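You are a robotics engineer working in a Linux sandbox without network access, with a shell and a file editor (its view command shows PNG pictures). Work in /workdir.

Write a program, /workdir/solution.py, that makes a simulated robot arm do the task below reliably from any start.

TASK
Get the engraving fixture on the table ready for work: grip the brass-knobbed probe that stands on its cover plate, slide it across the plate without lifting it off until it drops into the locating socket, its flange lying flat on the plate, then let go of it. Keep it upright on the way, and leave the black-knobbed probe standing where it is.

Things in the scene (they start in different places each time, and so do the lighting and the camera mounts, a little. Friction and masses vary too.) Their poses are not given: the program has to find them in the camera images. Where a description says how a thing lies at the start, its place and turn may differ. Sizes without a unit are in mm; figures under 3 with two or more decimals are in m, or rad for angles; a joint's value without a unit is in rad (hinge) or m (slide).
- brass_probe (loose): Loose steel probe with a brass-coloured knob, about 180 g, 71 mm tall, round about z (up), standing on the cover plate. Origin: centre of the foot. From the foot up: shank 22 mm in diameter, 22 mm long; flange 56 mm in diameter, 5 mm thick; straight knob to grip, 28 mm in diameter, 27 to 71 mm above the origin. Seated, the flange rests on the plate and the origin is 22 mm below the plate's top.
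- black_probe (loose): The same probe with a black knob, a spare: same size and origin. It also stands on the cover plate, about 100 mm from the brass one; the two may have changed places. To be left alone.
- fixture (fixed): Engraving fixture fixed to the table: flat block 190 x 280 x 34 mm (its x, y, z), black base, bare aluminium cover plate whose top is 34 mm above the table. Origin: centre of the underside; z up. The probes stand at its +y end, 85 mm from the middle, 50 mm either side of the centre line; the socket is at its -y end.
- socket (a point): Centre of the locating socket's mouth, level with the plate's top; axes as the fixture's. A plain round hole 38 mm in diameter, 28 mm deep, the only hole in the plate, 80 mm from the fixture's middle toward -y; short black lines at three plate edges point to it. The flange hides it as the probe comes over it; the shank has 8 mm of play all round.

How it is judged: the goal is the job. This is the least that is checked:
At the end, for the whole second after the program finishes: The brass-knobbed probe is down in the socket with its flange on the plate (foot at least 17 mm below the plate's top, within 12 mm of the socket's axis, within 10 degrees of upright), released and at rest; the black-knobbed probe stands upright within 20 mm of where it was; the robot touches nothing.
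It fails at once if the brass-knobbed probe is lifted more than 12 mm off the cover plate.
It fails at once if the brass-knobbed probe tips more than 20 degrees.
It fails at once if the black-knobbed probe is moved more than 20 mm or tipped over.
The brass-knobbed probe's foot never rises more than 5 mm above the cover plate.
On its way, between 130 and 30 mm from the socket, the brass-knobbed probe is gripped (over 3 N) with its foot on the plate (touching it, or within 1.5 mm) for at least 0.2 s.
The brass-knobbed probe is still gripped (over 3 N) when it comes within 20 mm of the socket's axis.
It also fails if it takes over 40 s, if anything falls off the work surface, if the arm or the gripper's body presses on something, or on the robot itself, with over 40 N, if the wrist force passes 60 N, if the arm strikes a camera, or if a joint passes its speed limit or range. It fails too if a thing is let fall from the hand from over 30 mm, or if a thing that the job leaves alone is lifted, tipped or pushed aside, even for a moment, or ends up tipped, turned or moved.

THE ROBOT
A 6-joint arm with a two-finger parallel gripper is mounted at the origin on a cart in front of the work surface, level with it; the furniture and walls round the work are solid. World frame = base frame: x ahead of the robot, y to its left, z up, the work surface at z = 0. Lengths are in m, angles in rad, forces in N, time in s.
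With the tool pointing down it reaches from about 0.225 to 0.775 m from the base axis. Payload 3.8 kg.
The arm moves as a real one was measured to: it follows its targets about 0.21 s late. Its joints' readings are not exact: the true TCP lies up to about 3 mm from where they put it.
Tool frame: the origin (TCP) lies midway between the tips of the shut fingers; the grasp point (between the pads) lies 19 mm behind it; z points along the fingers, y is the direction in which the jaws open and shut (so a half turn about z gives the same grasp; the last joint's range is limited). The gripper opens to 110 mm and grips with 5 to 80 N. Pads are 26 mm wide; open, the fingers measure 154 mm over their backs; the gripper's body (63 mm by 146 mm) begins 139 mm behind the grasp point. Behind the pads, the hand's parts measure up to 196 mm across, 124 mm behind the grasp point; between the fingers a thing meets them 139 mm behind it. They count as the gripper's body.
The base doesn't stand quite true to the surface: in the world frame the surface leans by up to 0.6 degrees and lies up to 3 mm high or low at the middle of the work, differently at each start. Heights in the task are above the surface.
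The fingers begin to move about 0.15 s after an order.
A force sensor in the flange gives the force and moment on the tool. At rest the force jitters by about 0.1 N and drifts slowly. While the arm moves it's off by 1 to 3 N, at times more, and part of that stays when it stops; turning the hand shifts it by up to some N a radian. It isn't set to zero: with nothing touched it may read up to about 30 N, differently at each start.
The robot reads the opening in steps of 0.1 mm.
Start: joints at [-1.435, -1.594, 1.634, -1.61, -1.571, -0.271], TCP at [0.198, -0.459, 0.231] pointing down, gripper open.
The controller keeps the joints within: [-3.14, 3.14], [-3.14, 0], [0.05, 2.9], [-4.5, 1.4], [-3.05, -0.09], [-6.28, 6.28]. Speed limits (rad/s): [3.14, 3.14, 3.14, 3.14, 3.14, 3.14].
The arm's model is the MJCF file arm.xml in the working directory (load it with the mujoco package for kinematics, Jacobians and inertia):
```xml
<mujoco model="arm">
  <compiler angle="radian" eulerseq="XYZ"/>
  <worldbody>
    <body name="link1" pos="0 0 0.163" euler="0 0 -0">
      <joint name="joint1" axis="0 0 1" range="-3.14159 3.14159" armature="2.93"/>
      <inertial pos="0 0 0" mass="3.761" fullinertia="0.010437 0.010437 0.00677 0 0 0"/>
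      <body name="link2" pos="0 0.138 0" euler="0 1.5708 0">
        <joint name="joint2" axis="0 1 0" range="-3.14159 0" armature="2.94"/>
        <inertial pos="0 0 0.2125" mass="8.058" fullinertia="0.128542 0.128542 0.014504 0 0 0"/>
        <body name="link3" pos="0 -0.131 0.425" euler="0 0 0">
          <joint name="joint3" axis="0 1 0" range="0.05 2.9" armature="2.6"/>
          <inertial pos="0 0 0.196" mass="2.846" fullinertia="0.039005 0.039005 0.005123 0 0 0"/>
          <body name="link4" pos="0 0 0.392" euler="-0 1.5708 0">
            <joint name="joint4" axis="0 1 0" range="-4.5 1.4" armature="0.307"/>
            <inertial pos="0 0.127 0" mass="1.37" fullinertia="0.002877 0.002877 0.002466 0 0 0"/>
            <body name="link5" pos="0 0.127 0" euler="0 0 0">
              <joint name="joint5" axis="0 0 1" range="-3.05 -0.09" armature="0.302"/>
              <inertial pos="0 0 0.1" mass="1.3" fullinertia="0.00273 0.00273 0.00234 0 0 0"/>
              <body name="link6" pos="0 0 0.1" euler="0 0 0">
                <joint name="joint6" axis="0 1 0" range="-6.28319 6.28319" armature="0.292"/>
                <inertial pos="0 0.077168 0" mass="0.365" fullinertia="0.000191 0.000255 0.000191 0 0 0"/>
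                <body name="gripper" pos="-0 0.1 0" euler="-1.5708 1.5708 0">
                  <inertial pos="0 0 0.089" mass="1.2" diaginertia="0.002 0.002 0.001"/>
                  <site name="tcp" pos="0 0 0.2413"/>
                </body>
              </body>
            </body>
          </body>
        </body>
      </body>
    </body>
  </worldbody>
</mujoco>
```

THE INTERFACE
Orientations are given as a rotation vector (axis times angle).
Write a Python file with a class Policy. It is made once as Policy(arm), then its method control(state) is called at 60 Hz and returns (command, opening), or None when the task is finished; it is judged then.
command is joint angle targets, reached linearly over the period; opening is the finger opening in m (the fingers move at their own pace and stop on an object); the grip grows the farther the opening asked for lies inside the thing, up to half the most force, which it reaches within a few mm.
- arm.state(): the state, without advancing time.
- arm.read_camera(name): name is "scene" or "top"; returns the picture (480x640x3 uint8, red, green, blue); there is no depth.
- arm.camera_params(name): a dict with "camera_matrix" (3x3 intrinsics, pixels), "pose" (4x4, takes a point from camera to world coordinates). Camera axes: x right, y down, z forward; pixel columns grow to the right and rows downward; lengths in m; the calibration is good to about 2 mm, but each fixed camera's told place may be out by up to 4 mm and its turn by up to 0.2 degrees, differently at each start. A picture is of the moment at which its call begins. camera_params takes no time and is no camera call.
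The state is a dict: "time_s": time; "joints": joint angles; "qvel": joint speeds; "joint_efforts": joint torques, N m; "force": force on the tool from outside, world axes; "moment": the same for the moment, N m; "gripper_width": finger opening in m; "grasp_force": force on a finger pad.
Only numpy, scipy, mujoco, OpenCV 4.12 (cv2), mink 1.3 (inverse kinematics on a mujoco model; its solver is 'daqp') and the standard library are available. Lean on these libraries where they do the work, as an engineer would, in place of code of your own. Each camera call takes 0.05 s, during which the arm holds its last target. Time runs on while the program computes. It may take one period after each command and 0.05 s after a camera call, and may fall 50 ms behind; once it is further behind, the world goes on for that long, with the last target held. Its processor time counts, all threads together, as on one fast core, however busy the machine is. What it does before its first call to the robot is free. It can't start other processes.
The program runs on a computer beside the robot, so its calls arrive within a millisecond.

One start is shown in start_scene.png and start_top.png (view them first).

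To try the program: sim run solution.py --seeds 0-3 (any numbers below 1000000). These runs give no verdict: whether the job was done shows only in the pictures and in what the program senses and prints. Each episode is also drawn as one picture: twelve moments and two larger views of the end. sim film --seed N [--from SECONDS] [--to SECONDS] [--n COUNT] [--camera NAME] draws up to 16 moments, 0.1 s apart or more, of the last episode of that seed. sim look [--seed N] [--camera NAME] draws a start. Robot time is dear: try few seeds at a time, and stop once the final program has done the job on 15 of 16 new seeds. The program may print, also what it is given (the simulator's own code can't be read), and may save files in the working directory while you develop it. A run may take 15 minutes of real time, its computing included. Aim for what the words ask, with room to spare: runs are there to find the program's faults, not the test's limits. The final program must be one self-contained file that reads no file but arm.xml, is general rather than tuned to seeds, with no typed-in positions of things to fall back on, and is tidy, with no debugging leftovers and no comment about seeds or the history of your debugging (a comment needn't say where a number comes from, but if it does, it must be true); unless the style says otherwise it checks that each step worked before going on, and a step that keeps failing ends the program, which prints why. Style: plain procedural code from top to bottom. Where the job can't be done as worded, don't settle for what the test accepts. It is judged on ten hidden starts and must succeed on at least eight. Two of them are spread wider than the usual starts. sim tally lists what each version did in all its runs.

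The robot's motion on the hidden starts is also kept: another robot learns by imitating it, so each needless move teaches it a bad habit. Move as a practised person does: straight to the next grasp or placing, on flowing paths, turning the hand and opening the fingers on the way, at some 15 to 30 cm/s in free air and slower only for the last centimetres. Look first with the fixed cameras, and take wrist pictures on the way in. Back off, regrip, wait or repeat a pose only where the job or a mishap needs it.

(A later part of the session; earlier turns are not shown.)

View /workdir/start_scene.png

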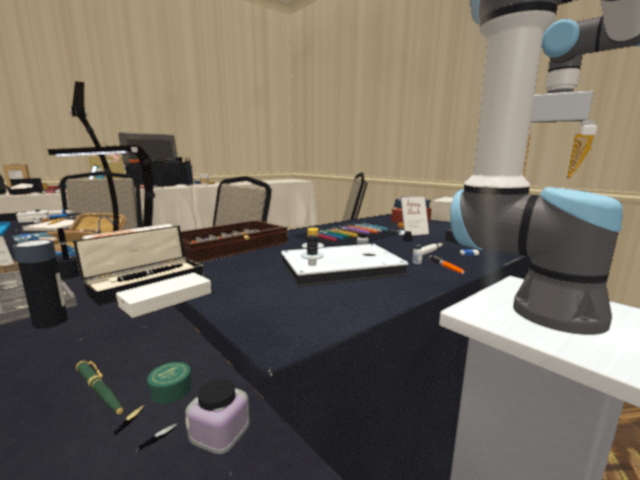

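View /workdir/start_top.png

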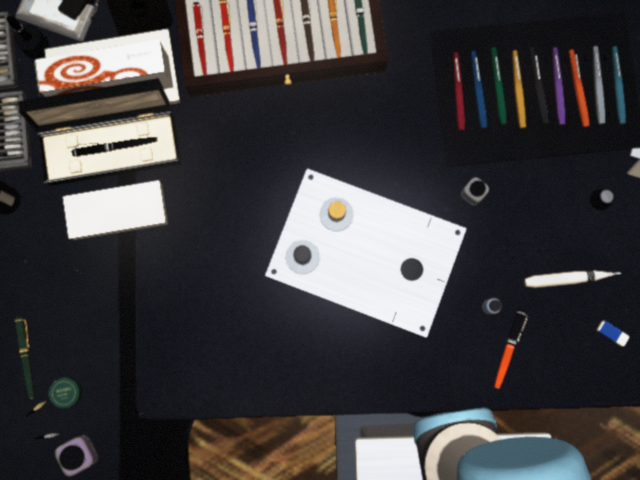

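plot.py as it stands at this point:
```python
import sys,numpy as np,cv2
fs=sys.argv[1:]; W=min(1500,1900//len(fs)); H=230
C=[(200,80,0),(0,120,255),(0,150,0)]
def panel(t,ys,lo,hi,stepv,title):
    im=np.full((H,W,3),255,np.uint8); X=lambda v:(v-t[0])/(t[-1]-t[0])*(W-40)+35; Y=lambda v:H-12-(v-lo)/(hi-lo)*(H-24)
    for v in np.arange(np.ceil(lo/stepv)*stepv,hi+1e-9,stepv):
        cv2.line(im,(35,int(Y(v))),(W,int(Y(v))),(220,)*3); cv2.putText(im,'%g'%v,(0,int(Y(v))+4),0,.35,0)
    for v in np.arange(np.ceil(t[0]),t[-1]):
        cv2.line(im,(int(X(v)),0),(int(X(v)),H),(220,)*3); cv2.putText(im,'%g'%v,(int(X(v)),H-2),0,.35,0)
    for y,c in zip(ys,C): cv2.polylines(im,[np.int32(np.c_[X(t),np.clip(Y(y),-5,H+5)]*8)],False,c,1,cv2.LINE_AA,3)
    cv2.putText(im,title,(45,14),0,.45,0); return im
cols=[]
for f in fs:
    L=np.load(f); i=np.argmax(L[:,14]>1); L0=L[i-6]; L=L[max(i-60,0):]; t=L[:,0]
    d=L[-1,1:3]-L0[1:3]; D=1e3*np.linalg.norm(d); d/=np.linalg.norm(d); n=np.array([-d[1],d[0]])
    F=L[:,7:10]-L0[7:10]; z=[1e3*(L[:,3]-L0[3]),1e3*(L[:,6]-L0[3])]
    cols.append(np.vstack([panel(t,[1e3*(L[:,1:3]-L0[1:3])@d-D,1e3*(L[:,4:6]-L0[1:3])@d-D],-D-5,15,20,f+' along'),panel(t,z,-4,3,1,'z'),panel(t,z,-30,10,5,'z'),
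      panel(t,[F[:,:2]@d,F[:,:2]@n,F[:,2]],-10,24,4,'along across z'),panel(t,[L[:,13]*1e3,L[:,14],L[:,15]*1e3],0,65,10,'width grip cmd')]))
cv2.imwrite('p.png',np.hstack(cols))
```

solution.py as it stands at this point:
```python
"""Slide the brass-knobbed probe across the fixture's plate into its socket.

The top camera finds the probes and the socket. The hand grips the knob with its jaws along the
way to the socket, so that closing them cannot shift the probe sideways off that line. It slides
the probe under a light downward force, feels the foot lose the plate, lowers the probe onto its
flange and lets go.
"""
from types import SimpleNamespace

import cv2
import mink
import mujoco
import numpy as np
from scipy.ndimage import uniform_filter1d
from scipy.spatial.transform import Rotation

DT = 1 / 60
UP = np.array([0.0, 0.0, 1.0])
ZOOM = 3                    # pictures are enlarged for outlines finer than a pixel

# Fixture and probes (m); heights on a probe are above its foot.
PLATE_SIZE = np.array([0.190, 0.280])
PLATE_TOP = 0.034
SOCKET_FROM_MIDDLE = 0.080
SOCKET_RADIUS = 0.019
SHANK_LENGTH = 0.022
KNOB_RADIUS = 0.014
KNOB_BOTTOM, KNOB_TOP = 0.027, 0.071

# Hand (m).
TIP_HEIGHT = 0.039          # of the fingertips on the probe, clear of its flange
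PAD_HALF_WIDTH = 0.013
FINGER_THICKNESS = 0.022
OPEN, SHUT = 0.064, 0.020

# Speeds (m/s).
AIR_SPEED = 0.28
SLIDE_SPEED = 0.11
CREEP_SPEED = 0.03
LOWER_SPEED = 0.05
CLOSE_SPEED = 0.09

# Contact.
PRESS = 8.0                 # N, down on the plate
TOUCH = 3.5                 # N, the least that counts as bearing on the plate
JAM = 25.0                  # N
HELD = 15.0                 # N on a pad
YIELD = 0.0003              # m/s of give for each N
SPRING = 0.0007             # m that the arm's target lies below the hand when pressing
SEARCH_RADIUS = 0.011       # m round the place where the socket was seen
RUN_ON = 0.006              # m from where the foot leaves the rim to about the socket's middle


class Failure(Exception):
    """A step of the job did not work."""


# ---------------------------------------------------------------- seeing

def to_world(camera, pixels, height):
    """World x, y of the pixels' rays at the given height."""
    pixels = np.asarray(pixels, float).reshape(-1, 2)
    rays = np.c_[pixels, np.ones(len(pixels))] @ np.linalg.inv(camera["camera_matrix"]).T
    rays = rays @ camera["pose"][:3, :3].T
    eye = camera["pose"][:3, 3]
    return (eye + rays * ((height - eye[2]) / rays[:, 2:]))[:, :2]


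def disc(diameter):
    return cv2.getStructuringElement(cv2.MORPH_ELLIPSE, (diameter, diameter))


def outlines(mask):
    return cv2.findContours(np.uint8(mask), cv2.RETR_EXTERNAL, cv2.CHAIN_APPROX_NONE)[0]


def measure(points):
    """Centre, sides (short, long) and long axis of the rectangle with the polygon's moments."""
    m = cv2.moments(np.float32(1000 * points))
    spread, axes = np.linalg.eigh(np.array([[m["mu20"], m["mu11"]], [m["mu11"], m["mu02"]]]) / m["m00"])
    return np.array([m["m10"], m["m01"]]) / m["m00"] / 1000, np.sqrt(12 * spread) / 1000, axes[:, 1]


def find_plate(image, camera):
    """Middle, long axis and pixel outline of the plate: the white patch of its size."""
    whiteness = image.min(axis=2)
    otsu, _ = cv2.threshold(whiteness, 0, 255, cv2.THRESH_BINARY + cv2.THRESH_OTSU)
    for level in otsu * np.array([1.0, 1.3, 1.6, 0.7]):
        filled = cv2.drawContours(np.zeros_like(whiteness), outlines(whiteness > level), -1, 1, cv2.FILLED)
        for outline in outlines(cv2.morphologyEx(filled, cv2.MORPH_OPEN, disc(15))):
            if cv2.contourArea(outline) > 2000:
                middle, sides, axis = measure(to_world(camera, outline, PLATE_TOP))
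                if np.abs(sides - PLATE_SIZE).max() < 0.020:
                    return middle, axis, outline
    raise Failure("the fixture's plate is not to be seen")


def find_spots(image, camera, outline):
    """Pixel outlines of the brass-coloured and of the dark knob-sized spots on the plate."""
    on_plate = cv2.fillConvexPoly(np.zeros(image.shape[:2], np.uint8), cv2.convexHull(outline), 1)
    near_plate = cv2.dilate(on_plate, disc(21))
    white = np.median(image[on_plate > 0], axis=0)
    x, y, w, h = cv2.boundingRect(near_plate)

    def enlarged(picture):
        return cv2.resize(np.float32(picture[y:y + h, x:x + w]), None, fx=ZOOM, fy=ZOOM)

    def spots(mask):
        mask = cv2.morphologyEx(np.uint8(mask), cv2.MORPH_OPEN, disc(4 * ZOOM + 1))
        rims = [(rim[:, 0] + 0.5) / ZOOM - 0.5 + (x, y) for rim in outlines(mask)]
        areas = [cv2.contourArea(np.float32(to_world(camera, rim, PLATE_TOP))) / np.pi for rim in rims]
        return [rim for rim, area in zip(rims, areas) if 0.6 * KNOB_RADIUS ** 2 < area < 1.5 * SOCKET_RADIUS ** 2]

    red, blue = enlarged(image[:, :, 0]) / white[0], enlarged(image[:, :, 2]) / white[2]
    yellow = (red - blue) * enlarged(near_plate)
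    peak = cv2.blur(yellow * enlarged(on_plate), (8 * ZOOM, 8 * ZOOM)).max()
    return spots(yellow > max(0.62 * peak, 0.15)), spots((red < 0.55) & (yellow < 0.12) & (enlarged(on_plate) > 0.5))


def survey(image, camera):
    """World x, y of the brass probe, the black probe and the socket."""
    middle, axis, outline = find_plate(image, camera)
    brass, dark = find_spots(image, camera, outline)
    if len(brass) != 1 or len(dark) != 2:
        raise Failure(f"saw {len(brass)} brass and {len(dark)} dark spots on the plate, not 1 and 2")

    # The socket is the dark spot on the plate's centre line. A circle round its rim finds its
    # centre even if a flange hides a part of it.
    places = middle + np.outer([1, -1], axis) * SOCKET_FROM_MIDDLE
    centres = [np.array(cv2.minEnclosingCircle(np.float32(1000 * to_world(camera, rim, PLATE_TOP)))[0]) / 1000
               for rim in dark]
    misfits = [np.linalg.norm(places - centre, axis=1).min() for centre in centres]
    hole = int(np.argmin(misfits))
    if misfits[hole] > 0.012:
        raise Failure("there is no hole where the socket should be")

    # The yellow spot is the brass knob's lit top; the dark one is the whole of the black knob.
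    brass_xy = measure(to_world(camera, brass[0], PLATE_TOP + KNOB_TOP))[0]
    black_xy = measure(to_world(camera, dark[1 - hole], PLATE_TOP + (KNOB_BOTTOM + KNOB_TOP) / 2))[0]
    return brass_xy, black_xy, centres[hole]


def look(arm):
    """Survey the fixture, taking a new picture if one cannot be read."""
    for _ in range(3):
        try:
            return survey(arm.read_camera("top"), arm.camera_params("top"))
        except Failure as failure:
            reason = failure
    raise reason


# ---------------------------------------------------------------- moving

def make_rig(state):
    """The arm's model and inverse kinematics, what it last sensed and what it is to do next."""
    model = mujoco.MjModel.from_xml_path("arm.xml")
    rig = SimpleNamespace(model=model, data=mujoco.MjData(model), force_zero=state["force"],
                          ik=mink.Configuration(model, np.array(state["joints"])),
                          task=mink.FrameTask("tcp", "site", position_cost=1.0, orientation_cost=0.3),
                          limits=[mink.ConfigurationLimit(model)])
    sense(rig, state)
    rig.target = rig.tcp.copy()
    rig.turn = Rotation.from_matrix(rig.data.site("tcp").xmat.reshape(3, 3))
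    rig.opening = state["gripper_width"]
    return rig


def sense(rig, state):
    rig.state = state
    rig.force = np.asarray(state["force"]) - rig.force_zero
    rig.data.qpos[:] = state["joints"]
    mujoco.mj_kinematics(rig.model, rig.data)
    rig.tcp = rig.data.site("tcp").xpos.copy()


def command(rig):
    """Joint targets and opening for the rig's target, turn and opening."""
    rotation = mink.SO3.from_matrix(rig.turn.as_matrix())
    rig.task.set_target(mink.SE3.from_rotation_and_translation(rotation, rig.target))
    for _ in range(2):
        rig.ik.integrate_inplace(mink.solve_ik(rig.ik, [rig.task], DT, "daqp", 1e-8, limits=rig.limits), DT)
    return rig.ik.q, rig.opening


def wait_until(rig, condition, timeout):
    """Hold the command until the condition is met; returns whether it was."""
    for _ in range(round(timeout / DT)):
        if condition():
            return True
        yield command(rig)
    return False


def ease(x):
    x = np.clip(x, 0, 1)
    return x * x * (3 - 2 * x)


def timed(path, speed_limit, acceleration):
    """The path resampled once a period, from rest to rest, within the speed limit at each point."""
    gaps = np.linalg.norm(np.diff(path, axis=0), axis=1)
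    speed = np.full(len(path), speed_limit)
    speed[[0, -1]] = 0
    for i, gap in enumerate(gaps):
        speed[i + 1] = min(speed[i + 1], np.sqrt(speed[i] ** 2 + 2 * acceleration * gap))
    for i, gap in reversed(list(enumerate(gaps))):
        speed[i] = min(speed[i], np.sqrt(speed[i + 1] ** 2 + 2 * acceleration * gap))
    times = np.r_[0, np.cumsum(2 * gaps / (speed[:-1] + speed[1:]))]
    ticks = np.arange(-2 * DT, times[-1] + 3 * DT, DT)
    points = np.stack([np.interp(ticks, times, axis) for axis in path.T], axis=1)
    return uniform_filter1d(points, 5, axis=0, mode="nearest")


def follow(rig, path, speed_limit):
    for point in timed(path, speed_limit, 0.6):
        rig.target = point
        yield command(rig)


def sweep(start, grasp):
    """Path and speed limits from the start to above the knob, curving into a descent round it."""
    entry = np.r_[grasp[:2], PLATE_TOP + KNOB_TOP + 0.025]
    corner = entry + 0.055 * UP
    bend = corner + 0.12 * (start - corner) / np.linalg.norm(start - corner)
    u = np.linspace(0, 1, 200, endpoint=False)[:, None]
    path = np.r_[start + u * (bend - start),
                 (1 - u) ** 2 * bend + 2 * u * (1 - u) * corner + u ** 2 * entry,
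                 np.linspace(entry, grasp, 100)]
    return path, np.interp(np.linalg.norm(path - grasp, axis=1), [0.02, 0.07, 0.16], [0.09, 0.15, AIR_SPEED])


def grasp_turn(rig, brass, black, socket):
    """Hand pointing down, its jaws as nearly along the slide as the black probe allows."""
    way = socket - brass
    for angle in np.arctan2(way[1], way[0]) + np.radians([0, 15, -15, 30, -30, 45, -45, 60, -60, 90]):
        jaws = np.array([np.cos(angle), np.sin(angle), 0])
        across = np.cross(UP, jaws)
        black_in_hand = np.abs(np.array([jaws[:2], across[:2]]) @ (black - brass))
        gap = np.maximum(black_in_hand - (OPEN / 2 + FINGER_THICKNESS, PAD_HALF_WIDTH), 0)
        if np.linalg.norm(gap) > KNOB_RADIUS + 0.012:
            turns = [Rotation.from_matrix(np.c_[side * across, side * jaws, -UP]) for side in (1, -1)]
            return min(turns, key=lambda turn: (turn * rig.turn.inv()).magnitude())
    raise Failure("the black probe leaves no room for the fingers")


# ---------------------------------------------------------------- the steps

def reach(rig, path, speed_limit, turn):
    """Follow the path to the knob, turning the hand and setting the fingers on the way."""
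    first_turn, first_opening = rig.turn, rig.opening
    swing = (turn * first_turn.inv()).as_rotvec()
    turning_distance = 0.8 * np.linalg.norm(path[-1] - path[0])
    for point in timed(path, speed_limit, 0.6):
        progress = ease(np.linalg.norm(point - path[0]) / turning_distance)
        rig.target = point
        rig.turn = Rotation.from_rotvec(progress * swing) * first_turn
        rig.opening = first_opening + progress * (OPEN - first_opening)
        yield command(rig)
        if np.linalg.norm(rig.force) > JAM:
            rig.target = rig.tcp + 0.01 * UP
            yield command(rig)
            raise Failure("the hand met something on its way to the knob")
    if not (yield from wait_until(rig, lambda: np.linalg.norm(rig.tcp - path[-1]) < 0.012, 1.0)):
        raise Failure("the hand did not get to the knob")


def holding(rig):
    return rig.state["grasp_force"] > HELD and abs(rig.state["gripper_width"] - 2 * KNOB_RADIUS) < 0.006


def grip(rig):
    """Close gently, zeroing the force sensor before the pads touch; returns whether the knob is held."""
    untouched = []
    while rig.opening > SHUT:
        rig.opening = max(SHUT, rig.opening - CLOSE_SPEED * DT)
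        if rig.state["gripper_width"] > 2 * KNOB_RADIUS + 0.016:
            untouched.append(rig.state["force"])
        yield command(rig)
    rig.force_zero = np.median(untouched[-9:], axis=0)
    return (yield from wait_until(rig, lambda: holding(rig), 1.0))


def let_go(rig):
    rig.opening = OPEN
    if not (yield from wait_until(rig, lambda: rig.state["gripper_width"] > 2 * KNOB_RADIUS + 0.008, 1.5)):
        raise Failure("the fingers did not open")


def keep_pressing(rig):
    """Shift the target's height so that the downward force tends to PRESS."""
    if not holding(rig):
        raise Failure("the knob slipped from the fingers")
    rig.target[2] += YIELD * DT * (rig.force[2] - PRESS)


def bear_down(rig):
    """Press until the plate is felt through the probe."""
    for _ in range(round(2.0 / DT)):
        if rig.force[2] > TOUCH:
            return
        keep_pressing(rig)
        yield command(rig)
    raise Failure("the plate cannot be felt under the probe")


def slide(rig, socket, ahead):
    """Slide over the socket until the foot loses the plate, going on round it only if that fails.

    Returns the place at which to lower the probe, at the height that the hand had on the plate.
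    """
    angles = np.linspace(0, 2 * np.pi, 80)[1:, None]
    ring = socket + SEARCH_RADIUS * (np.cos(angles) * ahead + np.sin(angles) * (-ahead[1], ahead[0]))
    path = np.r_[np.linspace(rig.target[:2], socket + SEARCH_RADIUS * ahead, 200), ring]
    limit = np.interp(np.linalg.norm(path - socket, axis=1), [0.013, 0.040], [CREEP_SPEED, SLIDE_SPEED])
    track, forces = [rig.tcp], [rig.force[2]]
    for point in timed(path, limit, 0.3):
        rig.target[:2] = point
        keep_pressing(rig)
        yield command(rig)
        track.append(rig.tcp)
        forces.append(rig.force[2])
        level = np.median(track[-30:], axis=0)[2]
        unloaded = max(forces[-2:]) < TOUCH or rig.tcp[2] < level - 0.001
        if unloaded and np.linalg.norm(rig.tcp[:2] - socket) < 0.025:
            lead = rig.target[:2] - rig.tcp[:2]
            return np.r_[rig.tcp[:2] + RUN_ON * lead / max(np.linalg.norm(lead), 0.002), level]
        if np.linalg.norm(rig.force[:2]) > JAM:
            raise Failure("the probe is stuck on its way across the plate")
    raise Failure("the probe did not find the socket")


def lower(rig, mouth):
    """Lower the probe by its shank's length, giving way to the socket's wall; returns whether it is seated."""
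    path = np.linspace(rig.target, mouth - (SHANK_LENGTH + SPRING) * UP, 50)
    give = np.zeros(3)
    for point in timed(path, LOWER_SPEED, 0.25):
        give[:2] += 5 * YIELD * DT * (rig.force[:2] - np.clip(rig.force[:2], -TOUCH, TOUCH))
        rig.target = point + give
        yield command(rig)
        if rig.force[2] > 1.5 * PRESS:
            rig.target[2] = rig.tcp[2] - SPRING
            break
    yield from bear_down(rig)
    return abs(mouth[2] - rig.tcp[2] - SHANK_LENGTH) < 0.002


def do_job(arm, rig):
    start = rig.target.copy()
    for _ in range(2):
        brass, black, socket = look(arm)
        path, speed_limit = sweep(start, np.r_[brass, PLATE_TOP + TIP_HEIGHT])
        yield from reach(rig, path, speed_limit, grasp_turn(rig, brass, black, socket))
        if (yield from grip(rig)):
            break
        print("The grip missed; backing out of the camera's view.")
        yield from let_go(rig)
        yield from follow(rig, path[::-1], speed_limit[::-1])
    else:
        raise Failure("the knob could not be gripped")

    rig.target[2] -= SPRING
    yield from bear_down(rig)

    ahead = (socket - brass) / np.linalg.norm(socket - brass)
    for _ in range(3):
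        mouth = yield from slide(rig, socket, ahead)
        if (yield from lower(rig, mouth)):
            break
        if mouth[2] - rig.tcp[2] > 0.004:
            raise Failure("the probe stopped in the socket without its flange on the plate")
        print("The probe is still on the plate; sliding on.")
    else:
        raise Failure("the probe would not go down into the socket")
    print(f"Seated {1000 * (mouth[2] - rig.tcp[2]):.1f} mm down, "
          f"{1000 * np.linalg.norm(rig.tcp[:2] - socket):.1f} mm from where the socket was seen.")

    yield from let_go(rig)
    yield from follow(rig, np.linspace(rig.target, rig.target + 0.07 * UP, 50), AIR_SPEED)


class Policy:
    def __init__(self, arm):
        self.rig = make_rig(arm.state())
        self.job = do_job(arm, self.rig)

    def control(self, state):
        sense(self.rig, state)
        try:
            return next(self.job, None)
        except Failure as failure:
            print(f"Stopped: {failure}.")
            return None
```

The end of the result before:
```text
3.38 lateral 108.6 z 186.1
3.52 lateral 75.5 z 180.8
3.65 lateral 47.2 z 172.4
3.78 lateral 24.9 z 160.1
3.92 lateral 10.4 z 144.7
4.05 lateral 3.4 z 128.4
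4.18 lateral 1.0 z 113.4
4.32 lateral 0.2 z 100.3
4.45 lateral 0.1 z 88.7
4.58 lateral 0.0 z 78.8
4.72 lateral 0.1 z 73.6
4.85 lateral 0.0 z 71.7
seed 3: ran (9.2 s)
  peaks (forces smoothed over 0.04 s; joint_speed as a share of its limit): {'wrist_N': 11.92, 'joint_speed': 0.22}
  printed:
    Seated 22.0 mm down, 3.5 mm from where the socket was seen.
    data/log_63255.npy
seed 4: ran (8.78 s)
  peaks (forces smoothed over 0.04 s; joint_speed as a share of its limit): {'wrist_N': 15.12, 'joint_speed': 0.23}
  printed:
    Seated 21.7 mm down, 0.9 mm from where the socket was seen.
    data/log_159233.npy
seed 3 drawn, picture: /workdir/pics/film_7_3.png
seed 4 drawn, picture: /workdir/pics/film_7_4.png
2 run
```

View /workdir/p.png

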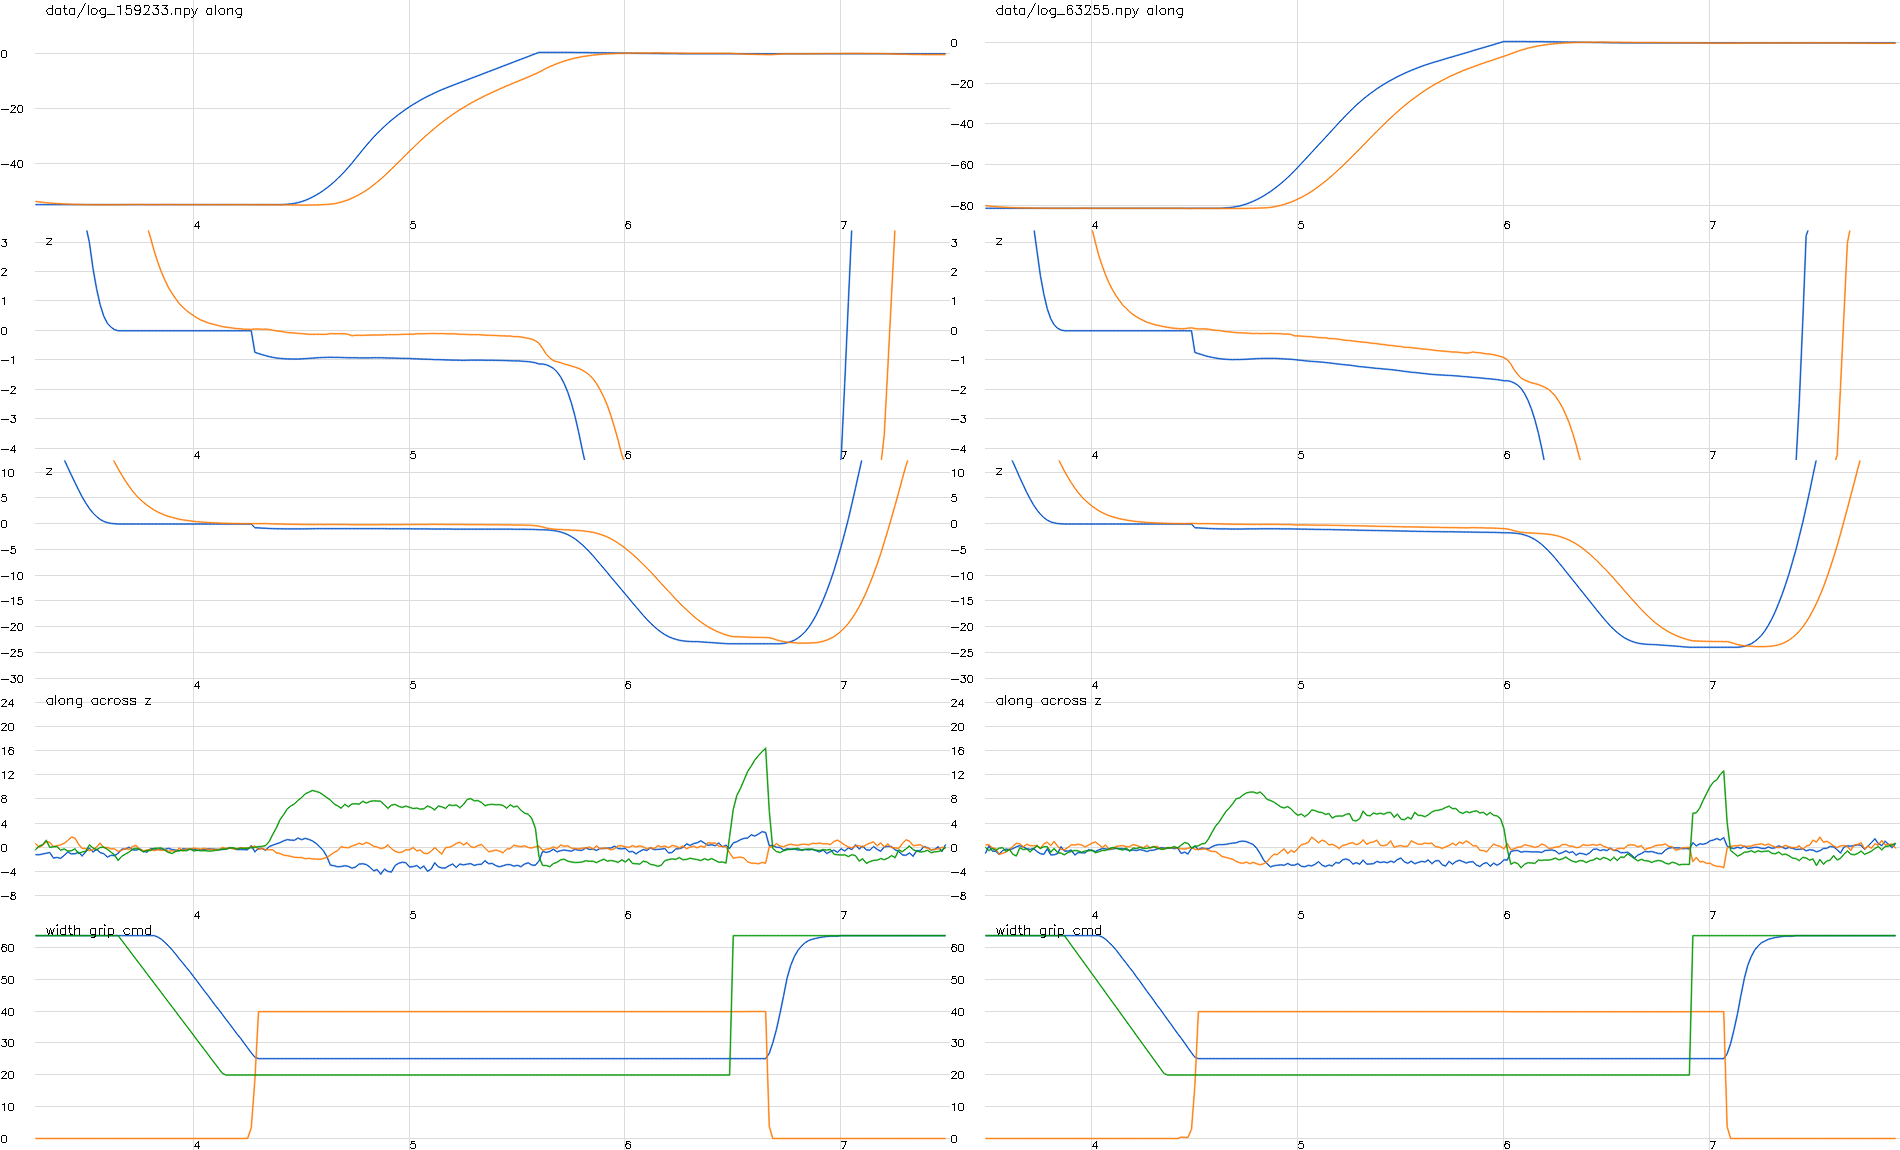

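```bash
cd /workdir; python3 - <<'E'
s=open('solution.py').read()
s=s.replace("PRESS = 8.0 ","PRESS = 9.0 ").replace("TOUCH = 3.5 ","TOUCH = 3.0 ").replace("YIELD = 0.0003 ","YIELD = 0.0004 ").replace("5 * YIELD","4 * YIELD")
s=s.replace('''            break
    yield from bear_down(rig)
    return abs''','''            break
    yield from wait_until(rig, lambda: rig.force[2] > TOUCH, 0.4)
    yield from bear_down(rig)
    return abs''')
open('solution.py','w').write(s)
E
mk(){ cat solution.py logtail.py > $1; cat >> $1; }
mk devA.py <<'E'
_s=survey
def survey(i,c):
    b,k,s=_s(i,c); a=(s-b)/np.linalg.norm(s-b); n=np.array([-a[1],a[0]]); e=0.008*a+0.007*n
    return b+e,k+e,s+e
E
mk devB.py <<'E'
_s=survey; _n=[0]
def survey(i,c):
    b,k,s=_s(i,c); a=(s-b)/np.linalg.norm(s-b); n=np.array([-a[1],a[0]]); _n[0]+=1
    return b+(0.036*n if _n[0]==1 else 0),k,s+0.013*n
E
mk devC.py <<'E'
_se=sense; _g=[0]; _sl=slide; _so=[None]
def slide(rig,socket,ahead):
    _so[0]=socket
    return (yield from _sl(rig,socket,ahead))
def sense(rig,state):
    _se(rig,state)
    if _so[0] is not None and np.linalg.norm(rig.tcp[:2]-_so[0])<0.022 and _g[0]<3:
        _g[0]+=1; rig.force[2]=0
E
rm data/log*; sim run devA.py --seeds 2; sim run devB.py --seeds 5; sim run devC.py --seeds 6;  python3 plot.py $(ls -tr data/log*)
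```

View /workdir/p.png

```text
seed 2: ran (10.32 s)
  peaks (forces smoothed over 0.04 s; joint_speed as a share of its limit): {'wrist_N': 10.08, 'joint_speed': 0.24}
  printed:
    Seated 21.9 mm down, 5.0 mm from where the socket was seen.
    data/log_5306.npy
seed 2 drawn, picture: /workdir/pics/film_8_2.png
1 run
seed 5: ran (21.58 s)
  peaks (forces smoothed over 0.04 s; joint_speed as a share of its limit): {'wrist_N': 13.05, 'joint_speed': 0.31}
  printed:
    The grip missed; backing out of the camera's view.
    Seated 21.9 mm down, 11.1 mm from where the socket was seen.
    data/log_29045.npy
seed 5 drawn, picture: /workdir/pics/film_9_5.png
1 run
seed 6: ran (9.42 s)
  peaks (forces smoothed over 0.04 s; joint_speed as a share of its limit): {'wrist_N': 20.77, 'joint_speed': 0.25}
  printed:
    The probe is still on the plate; sliding on.
    Seated 21.6 mm down, 1.8 mm from where the socket was seen.
    data/log_67924.npy
seed 6 drawn, picture: /workdir/pics/film_10_6.png
1 run
```

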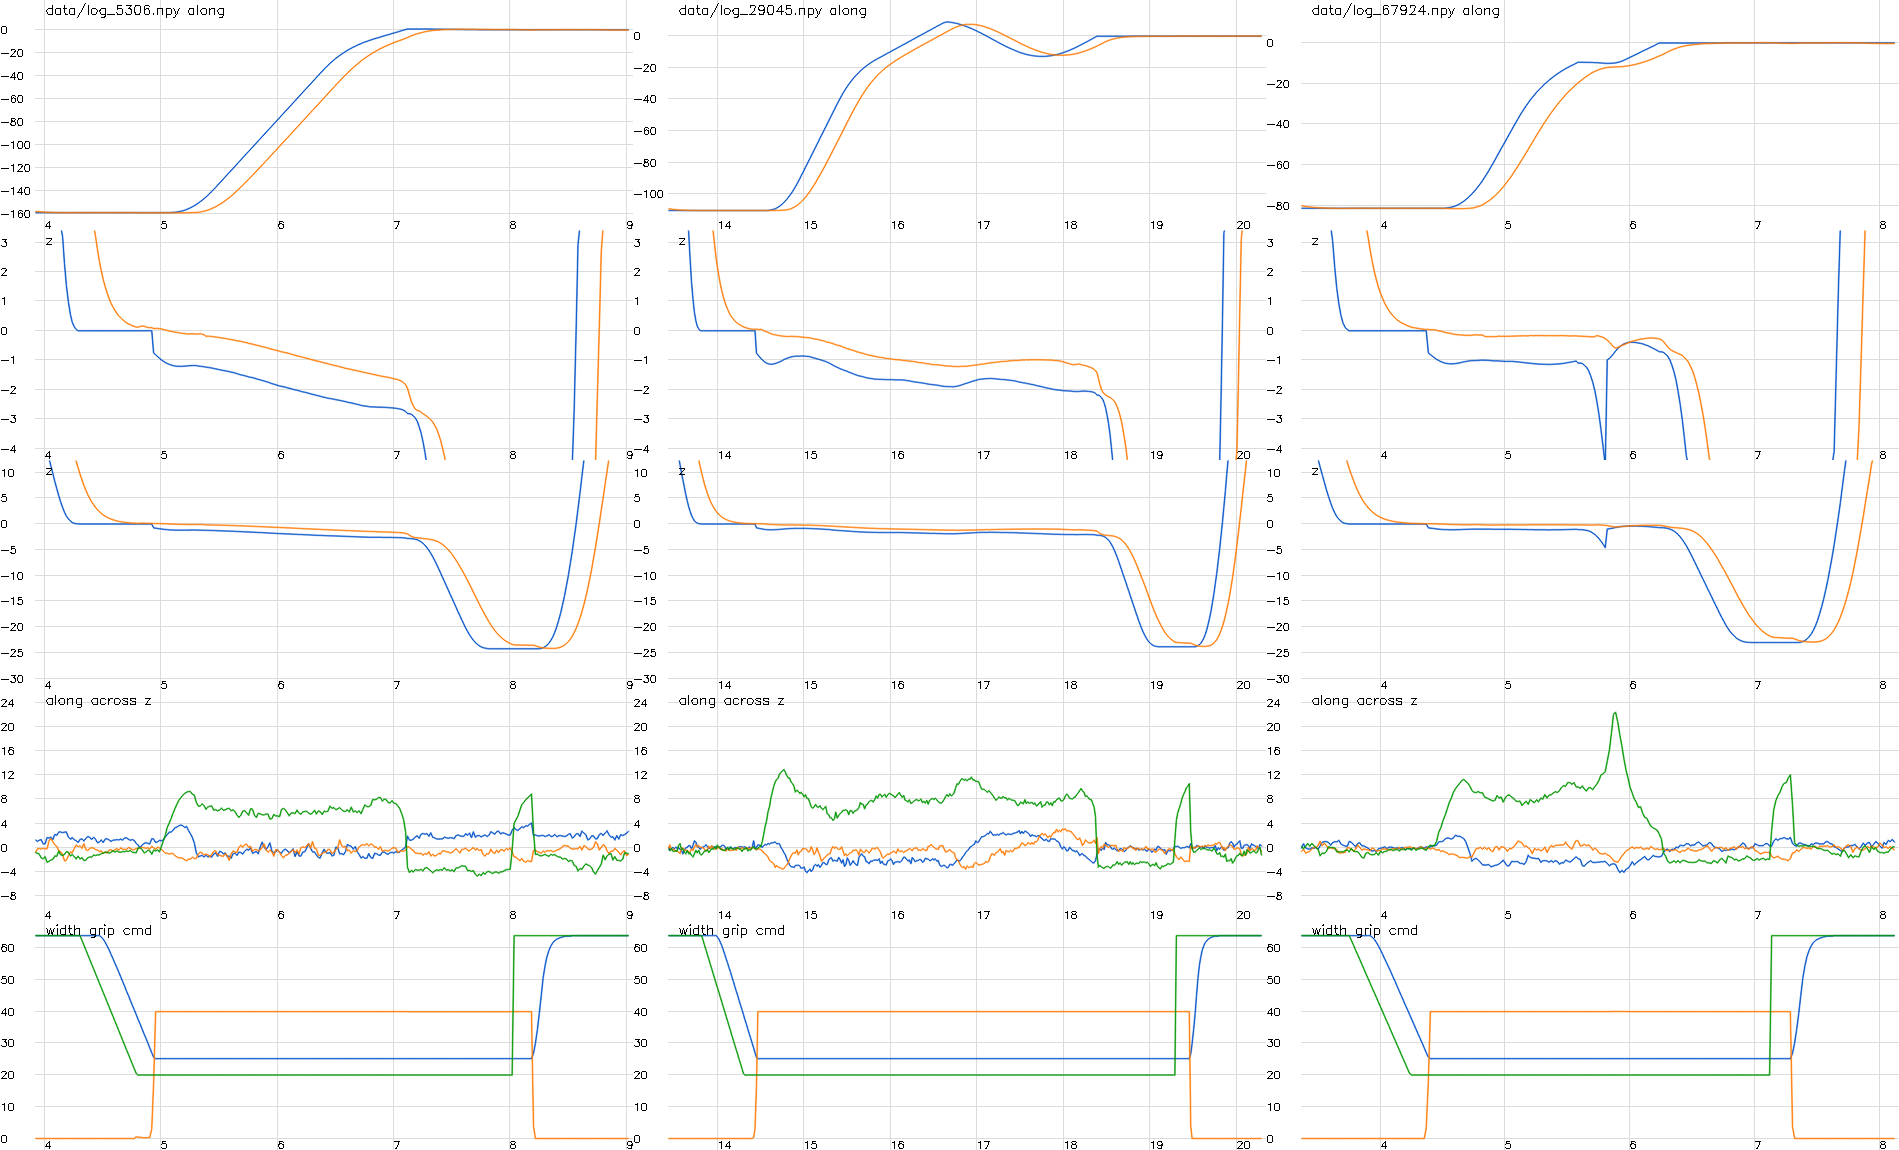

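```bash
cd /workdir; python3 - <<'E'
s=open('solution.py').read()
s=s.replace('''    yield from wait_until(rig, lambda: rig.force[2] > TOUCH, 0.4)
''','''    yield from wait_until(rig, lambda: rig.force[2] > TOUCH and mouth[2] - rig.tcp[2] > SHANK_LENGTH - 0.001, 0.4)
''')
open('solution.py','w').write(s)
E
sim film --seed 2 --from 4.6 --to 5.6 --n 4 --camera scene; cat solution.py; awk 'length>120' solution.py
```

```text
picture: /workdir/pics/part_0_2.png
"""Slide the brass-knobbed probe across the fixture's plate into its socket.

The top camera finds the probes and the socket. The hand grips the knob with its jaws along the
way to the socket, so that closing them cannot shift the probe sideways off that line. It slides
the probe under a light downward force, feels the foot lose the plate, lowers the probe onto its
flange and lets go.
"""
from types import SimpleNamespace

import cv2
import mink
import mujoco
import numpy as np
from scipy.ndimage import uniform_filter1d
from scipy.spatial.transform import Rotation

DT = 1 / 60
UP = np.array([0.0, 0.0, 1.0])
ZOOM = 3                    # pictures are enlarged for outlines finer than a pixel

# Fixture and probes (m); heights on a probe are above its foot.
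PLATE_SIZE = np.array([0.190, 0.280])
PLATE_TOP = 0.034
SOCKET_FROM_MIDDLE = 0.080
SOCKET_RADIUS = 0.019
SHANK_LENGTH = 0.022
KNOB_RADIUS = 0.014
KNOB_BOTTOM, KNOB_TOP = 0.027, 0.071

# Hand (m).
TIP_HEIGHT = 0.039          # of the fingertips on the probe, clear of its flange
PAD_HALF_WIDTH = 0.013
FINGER_THICKNESS = 0.022
OPEN, SHUT = 0.064, 0.020

# Speeds (m/s).
AIR_SPEED = 0.28
SLIDE_SPEED = 0.11
CREEP_SPEED = 0.03
LOWER_SPEED = 0.05
CLOSE_SPEED = 0.09

# Contact.
PRESS = 9.0                 # N, down on the plate
TOUCH = 3.0                 # N, the least that counts as bearing on the plate
JAM = 25.0                  # N
HELD = 15.0                 # N on a pad
YIELD = 0.0004              # m/s of give for each N
SPRING = 0.0007             # m that the arm's target lies below the hand when pressing
SEARCH_RADIUS = 0.011       # m round the place where the socket was seen
RUN_ON = 0.006              # m from where the foot leaves the rim to about the socket's middle


class Failure(Exception):
    """A step of the job did not work."""


# ---------------------------------------------------------------- seeing

def to_world(camera, pixels, height):
    """World x, y of the pixels' rays at the given height."""
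    pixels = np.asarray(pixels, float).reshape(-1, 2)
    rays = np.c_[pixels, np.ones(len(pixels))] @ np.linalg.inv(camera["camera_matrix"]).T
    rays = rays @ camera["pose"][:3, :3].T
    eye = camera["pose"][:3, 3]
    return (eye + rays * ((height - eye[2]) / rays[:, 2:]))[:, :2]


def disc(diameter):
    return cv2.getStructuringElement(cv2.MORPH_ELLIPSE, (diameter, diameter))


def outlines(mask):
    return cv2.findContours(np.uint8(mask), cv2.RETR_EXTERNAL, cv2.CHAIN_APPROX_NONE)[0]


def measure(points):
    """Centre, sides (short, long) and long axis of the rectangle with the polygon's moments."""
    m = cv2.moments(np.float32(1000 * points))
    spread, axes = np.linalg.eigh(np.array([[m["mu20"], m["mu11"]], [m["mu11"], m["mu02"]]]) / m["m00"])
    return np.array([m["m10"], m["m01"]]) / m["m00"] / 1000, np.sqrt(12 * spread) / 1000, axes[:, 1]


def find_plate(image, camera):
    """Middle, long axis and pixel outline of the plate: the white patch of its size."""
    whiteness = image.min(axis=2)
    otsu, _ = cv2.threshold(whiteness, 0, 255, cv2.THRESH_BINARY + cv2.THRESH_OTSU)
    for level in otsu * np.array([1.0, 1.3, 1.6, 0.7]):
        filled = cv2.drawContours(np.zeros_like(whiteness), outlines(whiteness > level), -1, 1, cv2.FILLED)
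        for outline in outlines(cv2.morphologyEx(filled, cv2.MORPH_OPEN, disc(15))):
            if cv2.contourArea(outline) > 2000:
                middle, sides, axis = measure(to_world(camera, outline, PLATE_TOP))
                if np.abs(sides - PLATE_SIZE).max() < 0.020:
                    return middle, axis, outline
    raise Failure("the fixture's plate is not to be seen")


def find_spots(image, camera, outline):
    """Pixel outlines of the brass-coloured and of the dark knob-sized spots on the plate."""
    on_plate = cv2.fillConvexPoly(np.zeros(image.shape[:2], np.uint8), cv2.convexHull(outline), 1)
    near_plate = cv2.dilate(on_plate, disc(21))
    white = np.median(image[on_plate > 0], axis=0)
    x, y, w, h = cv2.boundingRect(near_plate)

    def enlarged(picture):
        return cv2.resize(np.float32(picture[y:y + h, x:x + w]), None, fx=ZOOM, fy=ZOOM)

    def spots(mask):
        mask = cv2.morphologyEx(np.uint8(mask), cv2.MORPH_OPEN, disc(4 * ZOOM + 1))
        rims = [(rim[:, 0] + 0.5) / ZOOM - 0.5 + (x, y) for rim in outlines(mask)]
        areas = [cv2.contourArea(np.float32(to_world(camera, rim, PLATE_TOP))) / np.pi for rim in rims]
        return [rim for rim, area in zip(rims, areas) if 0.6 * KNOB_RADIUS ** 2 < area < 1.5 * SOCKET_RADIUS ** 2]

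    red, blue = enlarged(image[:, :, 0]) / white[0], enlarged(image[:, :, 2]) / white[2]
    yellow = (red - blue) * enlarged(near_plate)
    peak = cv2.blur(yellow * enlarged(on_plate), (8 * ZOOM, 8 * ZOOM)).max()
    return spots(yellow > max(0.62 * peak, 0.15)), spots((red < 0.55) & (yellow < 0.12) & (enlarged(on_plate) > 0.5))


def survey(image, camera):
    """World x, y of the brass probe, the black probe and the socket."""
    middle, axis, outline = find_plate(image, camera)
    brass, dark = find_spots(image, camera, outline)
    if len(brass) != 1 or len(dark) != 2:
        raise Failure(f"saw {len(brass)} brass and {len(dark)} dark spots on the plate, not 1 and 2")

    # The socket is the dark spot on the plate's centre line. A circle round its rim finds its
    # centre even if a flange hides a part of it.
    places = middle + np.outer([1, -1], axis) * SOCKET_FROM_MIDDLE
    centres = [np.array(cv2.minEnclosingCircle(np.float32(1000 * to_world(camera, rim, PLATE_TOP)))[0]) / 1000
               for rim in dark]
    misfits = [np.linalg.norm(places - centre, axis=1).min() for centre in centres]
    hole = int(np.argmin(misfits))
    if misfits[hole] > 0.012:
        raise Failure("there is no hole where the socket should be")

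    # The yellow spot is the brass knob's lit top; the dark one is the whole of the black knob.
    brass_xy = measure(to_world(camera, brass[0], PLATE_TOP + KNOB_TOP))[0]
    black_xy = measure(to_world(camera, dark[1 - hole], PLATE_TOP + (KNOB_BOTTOM + KNOB_TOP) / 2))[0]
    return brass_xy, black_xy, centres[hole]


def look(arm):
    """Survey the fixture, taking a new picture if one cannot be read."""
    for _ in range(3):
        try:
            return survey(arm.read_camera("top"), arm.camera_params("top"))
        except Failure as failure:
            reason = failure
    raise reason


# ---------------------------------------------------------------- moving

def make_rig(state):
    """The arm's model and inverse kinematics, what it last sensed and what it is to do next."""
    model = mujoco.MjModel.from_xml_path("arm.xml")
    rig = SimpleNamespace(model=model, data=mujoco.MjData(model), force_zero=state["force"],
                          ik=mink.Configuration(model, np.array(state["joints"])),
                          task=mink.FrameTask("tcp", "site", position_cost=1.0, orientation_cost=0.3),
                          limits=[mink.ConfigurationLimit(model)])
    sense(rig, state)
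    rig.target = rig.tcp.copy()
    rig.turn = Rotation.from_matrix(rig.data.site("tcp").xmat.reshape(3, 3))
    rig.opening = state["gripper_width"]
    return rig


def sense(rig, state):
    rig.state = state
    rig.force = np.asarray(state["force"]) - rig.force_zero
    rig.data.qpos[:] = state["joints"]
    mujoco.mj_kinematics(rig.model, rig.data)
    rig.tcp = rig.data.site("tcp").xpos.copy()


def command(rig):
    """Joint targets and opening for the rig's target, turn and opening."""
    rotation = mink.SO3.from_matrix(rig.turn.as_matrix())
    rig.task.set_target(mink.SE3.from_rotation_and_translation(rotation, rig.target))
    for _ in range(2):
        rig.ik.integrate_inplace(mink.solve_ik(rig.ik, [rig.task], DT, "daqp", 1e-8, limits=rig.limits), DT)
    return rig.ik.q, rig.opening


def wait_until(rig, condition, timeout):
    """Hold the command until the condition is met; returns whether it was."""
    for _ in range(round(timeout / DT)):
        if condition():
            return True
        yield command(rig)
    return False


def ease(x):
    x = np.clip(x, 0, 1)
    return x * x * (3 - 2 * x)


def timed(path, speed_limit, acceleration):
    """The path resampled once a period, from rest to rest, within the speed limit at each point."""
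    gaps = np.linalg.norm(np.diff(path, axis=0), axis=1)
    speed = np.full(len(path), speed_limit)
    speed[[0, -1]] = 0
    for i, gap in enumerate(gaps):
        speed[i + 1] = min(speed[i + 1], np.sqrt(speed[i] ** 2 + 2 * acceleration * gap))
    for i, gap in reversed(list(enumerate(gaps))):
        speed[i] = min(speed[i], np.sqrt(speed[i + 1] ** 2 + 2 * acceleration * gap))
    times = np.r_[0, np.cumsum(2 * gaps / (speed[:-1] + speed[1:]))]
    ticks = np.arange(-2 * DT, times[-1] + 3 * DT, DT)
    points = np.stack([np.interp(ticks, times, axis) for axis in path.T], axis=1)
    return uniform_filter1d(points, 5, axis=0, mode="nearest")


def follow(rig, path, speed_limit):
    for point in timed(path, speed_limit, 0.6):
        rig.target = point
        yield command(rig)


def sweep(start, grasp):
    """Path and speed limits from the start to above the knob, curving into a descent round it."""
    entry = np.r_[grasp[:2], PLATE_TOP + KNOB_TOP + 0.025]
    corner = entry + 0.055 * UP
    bend = corner + 0.12 * (start - corner) / np.linalg.norm(start - corner)
    u = np.linspace(0, 1, 200, endpoint=False)[:, None]
    path = np.r_[start + u * (bend - start),
                 (1 - u) ** 2 * bend + 2 * u * (1 - u) * corner + u ** 2 * entry,
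                 np.linspace(entry, grasp, 100)]
    return path, np.interp(np.linalg.norm(path - grasp, axis=1), [0.02, 0.07, 0.16], [0.09, 0.15, AIR_SPEED])


def grasp_turn(rig, brass, black, socket):
    """Hand pointing down, its jaws as nearly along the slide as the black probe allows."""
    way = socket - brass
    for angle in np.arctan2(way[1], way[0]) + np.radians([0, 15, -15, 30, -30, 45, -45, 60, -60, 90]):
        jaws = np.array([np.cos(angle), np.sin(angle), 0])
        across = np.cross(UP, jaws)
        black_in_hand = np.abs(np.array([jaws[:2], across[:2]]) @ (black - brass))
        gap = np.maximum(black_in_hand - (OPEN / 2 + FINGER_THICKNESS, PAD_HALF_WIDTH), 0)
        if np.linalg.norm(gap) > KNOB_RADIUS + 0.012:
            turns = [Rotation.from_matrix(np.c_[side * across, side * jaws, -UP]) for side in (1, -1)]
            return min(turns, key=lambda turn: (turn * rig.turn.inv()).magnitude())
    raise Failure("the black probe leaves no room for the fingers")


# ---------------------------------------------------------------- the steps

def reach(rig, path, speed_limit, turn):
    """Follow the path to the knob, turning the hand and setting the fingers on the way."""
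    first_turn, first_opening = rig.turn, rig.opening
    swing = (turn * first_turn.inv()).as_rotvec()
    turning_distance = 0.8 * np.linalg.norm(path[-1] - path[0])
    for point in timed(path, speed_limit, 0.6):
        progress = ease(np.linalg.norm(point - path[0]) / turning_distance)
        rig.target = point
        rig.turn = Rotation.from_rotvec(progress * swing) * first_turn
        rig.opening = first_opening + progress * (OPEN - first_opening)
        yield command(rig)
        if np.linalg.norm(rig.force) > JAM:
            rig.target = rig.tcp + 0.01 * UP
            yield command(rig)
            raise Failure("the hand met something on its way to the knob")
    if not (yield from wait_until(rig, lambda: np.linalg.norm(rig.tcp - path[-1]) < 0.012, 1.0)):
        raise Failure("the hand did not get to the knob")


def holding(rig):
    return rig.state["grasp_force"] > HELD and abs(rig.state["gripper_width"] - 2 * KNOB_RADIUS) < 0.006


def grip(rig):
    """Close gently, zeroing the force sensor before the pads touch; returns whether the knob is held."""
    untouched = []
    while rig.opening > SHUT:
        rig.opening = max(SHUT, rig.opening - CLOSE_SPEED * DT)
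        if rig.state["gripper_width"] > 2 * KNOB_RADIUS + 0.016:
            untouched.append(rig.state["force"])
        yield command(rig)
    rig.force_zero = np.median(untouched[-9:], axis=0)
    return (yield from wait_until(rig, lambda: holding(rig), 1.0))


def let_go(rig):
    rig.opening = OPEN
    if not (yield from wait_until(rig, lambda: rig.state["gripper_width"] > 2 * KNOB_RADIUS + 0.008, 1.5)):
        raise Failure("the fingers did not open")


def keep_pressing(rig):
    """Shift the target's height so that the downward force tends to PRESS."""
    if not holding(rig):
        raise Failure("the knob slipped from the fingers")
    rig.target[2] += YIELD * DT * (rig.force[2] - PRESS)


def bear_down(rig):
    """Press until the plate is felt through the probe."""
    for _ in range(round(2.0 / DT)):
        if rig.force[2] > TOUCH:
            return
        keep_pressing(rig)
        yield command(rig)
    raise Failure("the plate cannot be felt under the probe")


def slide(rig, socket, ahead):
    """Slide over the socket until the foot loses the plate, going on round it only if that fails.

    Returns the place at which to lower the probe, at the height that the hand had on the plate.
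    """
    angles = np.linspace(0, 2 * np.pi, 80)[1:, None]
    ring = socket + SEARCH_RADIUS * (np.cos(angles) * ahead + np.sin(angles) * (-ahead[1], ahead[0]))
    path = np.r_[np.linspace(rig.target[:2], socket + SEARCH_RADIUS * ahead, 200), ring]
    limit = np.interp(np.linalg.norm(path - socket, axis=1), [0.013, 0.040], [CREEP_SPEED, SLIDE_SPEED])
    track, forces = [rig.tcp], [rig.force[2]]
    for point in timed(path, limit, 0.3):
        rig.target[:2] = point
        keep_pressing(rig)
        yield command(rig)
        track.append(rig.tcp)
        forces.append(rig.force[2])
        level = np.median(track[-30:], axis=0)[2]
        unloaded = max(forces[-2:]) < TOUCH or rig.tcp[2] < level - 0.001
        if unloaded and np.linalg.norm(rig.tcp[:2] - socket) < 0.025:
            lead = rig.target[:2] - rig.tcp[:2]
            return np.r_[rig.tcp[:2] + RUN_ON * lead / max(np.linalg.norm(lead), 0.002), level]
        if np.linalg.norm(rig.force[:2]) > JAM:
            raise Failure("the probe is stuck on its way across the plate")
    raise Failure("the probe did not find the socket")


def lower(rig, mouth):
    """Lower the probe by its shank's length, giving way to the socket's wall; returns whether it is seated."""
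    path = np.linspace(rig.target, mouth - (SHANK_LENGTH + SPRING) * UP, 50)
    give = np.zeros(3)
    for point in timed(path, LOWER_SPEED, 0.25):
        give[:2] += 4 * YIELD * DT * (rig.force[:2] - np.clip(rig.force[:2], -TOUCH, TOUCH))
        rig.target = point + give
        yield command(rig)
        if rig.force[2] > 1.5 * PRESS:
            rig.target[2] = rig.tcp[2] - SPRING
            break
    yield from wait_until(rig, lambda: rig.force[2] > TOUCH and mouth[2] - rig.tcp[2] > SHANK_LENGTH - 0.001, 0.4)
    yield from bear_down(rig)
    return abs(mouth[2] - rig.tcp[2] - SHANK_LENGTH) < 0.002


def do_job(arm, rig):
    start = rig.target.copy()
    for _ in range(2):
        brass, black, socket = look(arm)
        path, speed_limit = sweep(start, np.r_[brass, PLATE_TOP + TIP_HEIGHT])
        yield from reach(rig, path, speed_limit, grasp_turn(rig, brass, black, socket))
        if (yield from grip(rig)):
            break
        print("The grip missed; backing out of the camera's view.")
        yield from let_go(rig)
        yield from follow(rig, path[::-1], speed_limit[::-1])
    else:
        raise Failure("the knob could not be gripped")

    rig.target[2] -= SPRING
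    yield from bear_down(rig)

    ahead = (socket - brass) / np.linalg.norm(socket - brass)
    for _ in range(3):
        mouth = yield from slide(rig, socket, ahead)
        if (yield from lower(rig, mouth)):
            break
        if mouth[2] - rig.tcp[2] > 0.004:
            raise Failure("the probe stopped in the socket without its flange on the plate")
        print("The probe is still on the plate; sliding on.")
    else:
        raise Failure("the probe would not go down into the socket")
    print(f"Seated {1000 * (mouth[2] - rig.tcp[2]):.1f} mm down, "
          f"{1000 * np.linalg.norm(rig.tcp[:2] - socket):.1f} mm from where the socket was seen.")

    yield from let_go(rig)
    yield from follow(rig, np.linspace(rig.target, rig.target + 0.07 * UP, 50), AIR_SPEED)


class Policy:
    def __init__(self, arm):
        self.rig = make_rig(arm.state())
        self.job = do_job(arm, self.rig)

    def control(self, state):
        sense(self.rig, state)
        try:
            return next(self.job, None)
        except Failure as failure:
            print(f"Stopped: {failure}.")
            return None
```

View /workdir/pics/part_0_2.png

```bash
cd /workdir; cat > t_stress.py <<'E'
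import pickle,cv2,numpy as np,solution as S
cam=pickle.load(open('data/g1003_0.pkl','rb'))['top'][1]
rng=np.random.default_rng(0)
mods={'dark':lambda x:x*.4,'bright':lambda x:x*1.35,'haze':lambda x:x*.75+64,'warm':lambda x:x*[1.05,.9,.7],'cold':lambda x:x*[.72,.9,1.05],
 'noise':lambda x:x+rng.normal(0,8,x.shape),'blur':lambda x:cv2.GaussianBlur(x,(0,0),1.5),'grad':lambda x:x*np.linspace(.4,1.3,640)[None,:,None]}
for n,m in mods.items():
    bad=[];w=0
    for i in list(range(1,9))+list(range(10,34)):
        im=cv2.imread(f'pics/look_{i}.png')[:,:,::-1].copy(); r=np.array(S.survey(im,cam))
        try: w=max(w,np.abs(np.array(S.survey(np.uint8(np.clip(m(im.astype(float)),0,255)),cam))-r).max())
        except S.Failure as e: bad.append((i,str(e)))
    print(n,'%.1f mm'%(w*1e3),len(bad),bad[:2])
E
python3 t_stress.py
```

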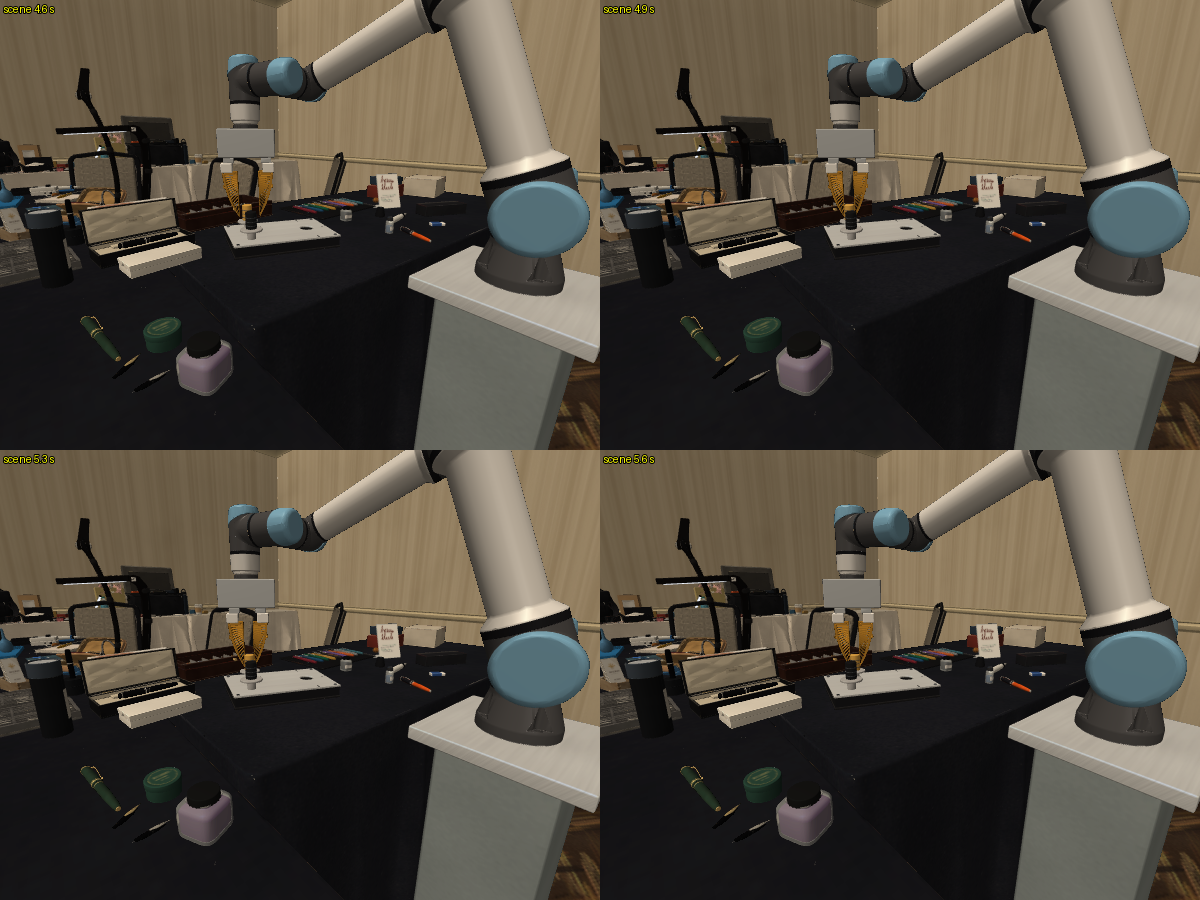

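```text
dark 0.1 mm 0 []
bright 2.2 mm 0 []
haze 5.1 mm 2 [(17, 'saw 1 brass and 1 dark spots on the plate, not 1 and 2'), (33, 'saw 1 brass and 1 dark spots on the plate, not 1 and 2')]
warm 0.2 mm 0 []
cold 0.1 mm 0 []
noise 0.8 mm 2 [(6, 'saw 1 brass and 1 dark spots on the plate, not 1 and 2'), (33, 'saw 1 brass and 1 dark spots on the plate, not 1 and 2')]
blur 0.6 mm 0 []
grad 0.2 mm 0 []
```

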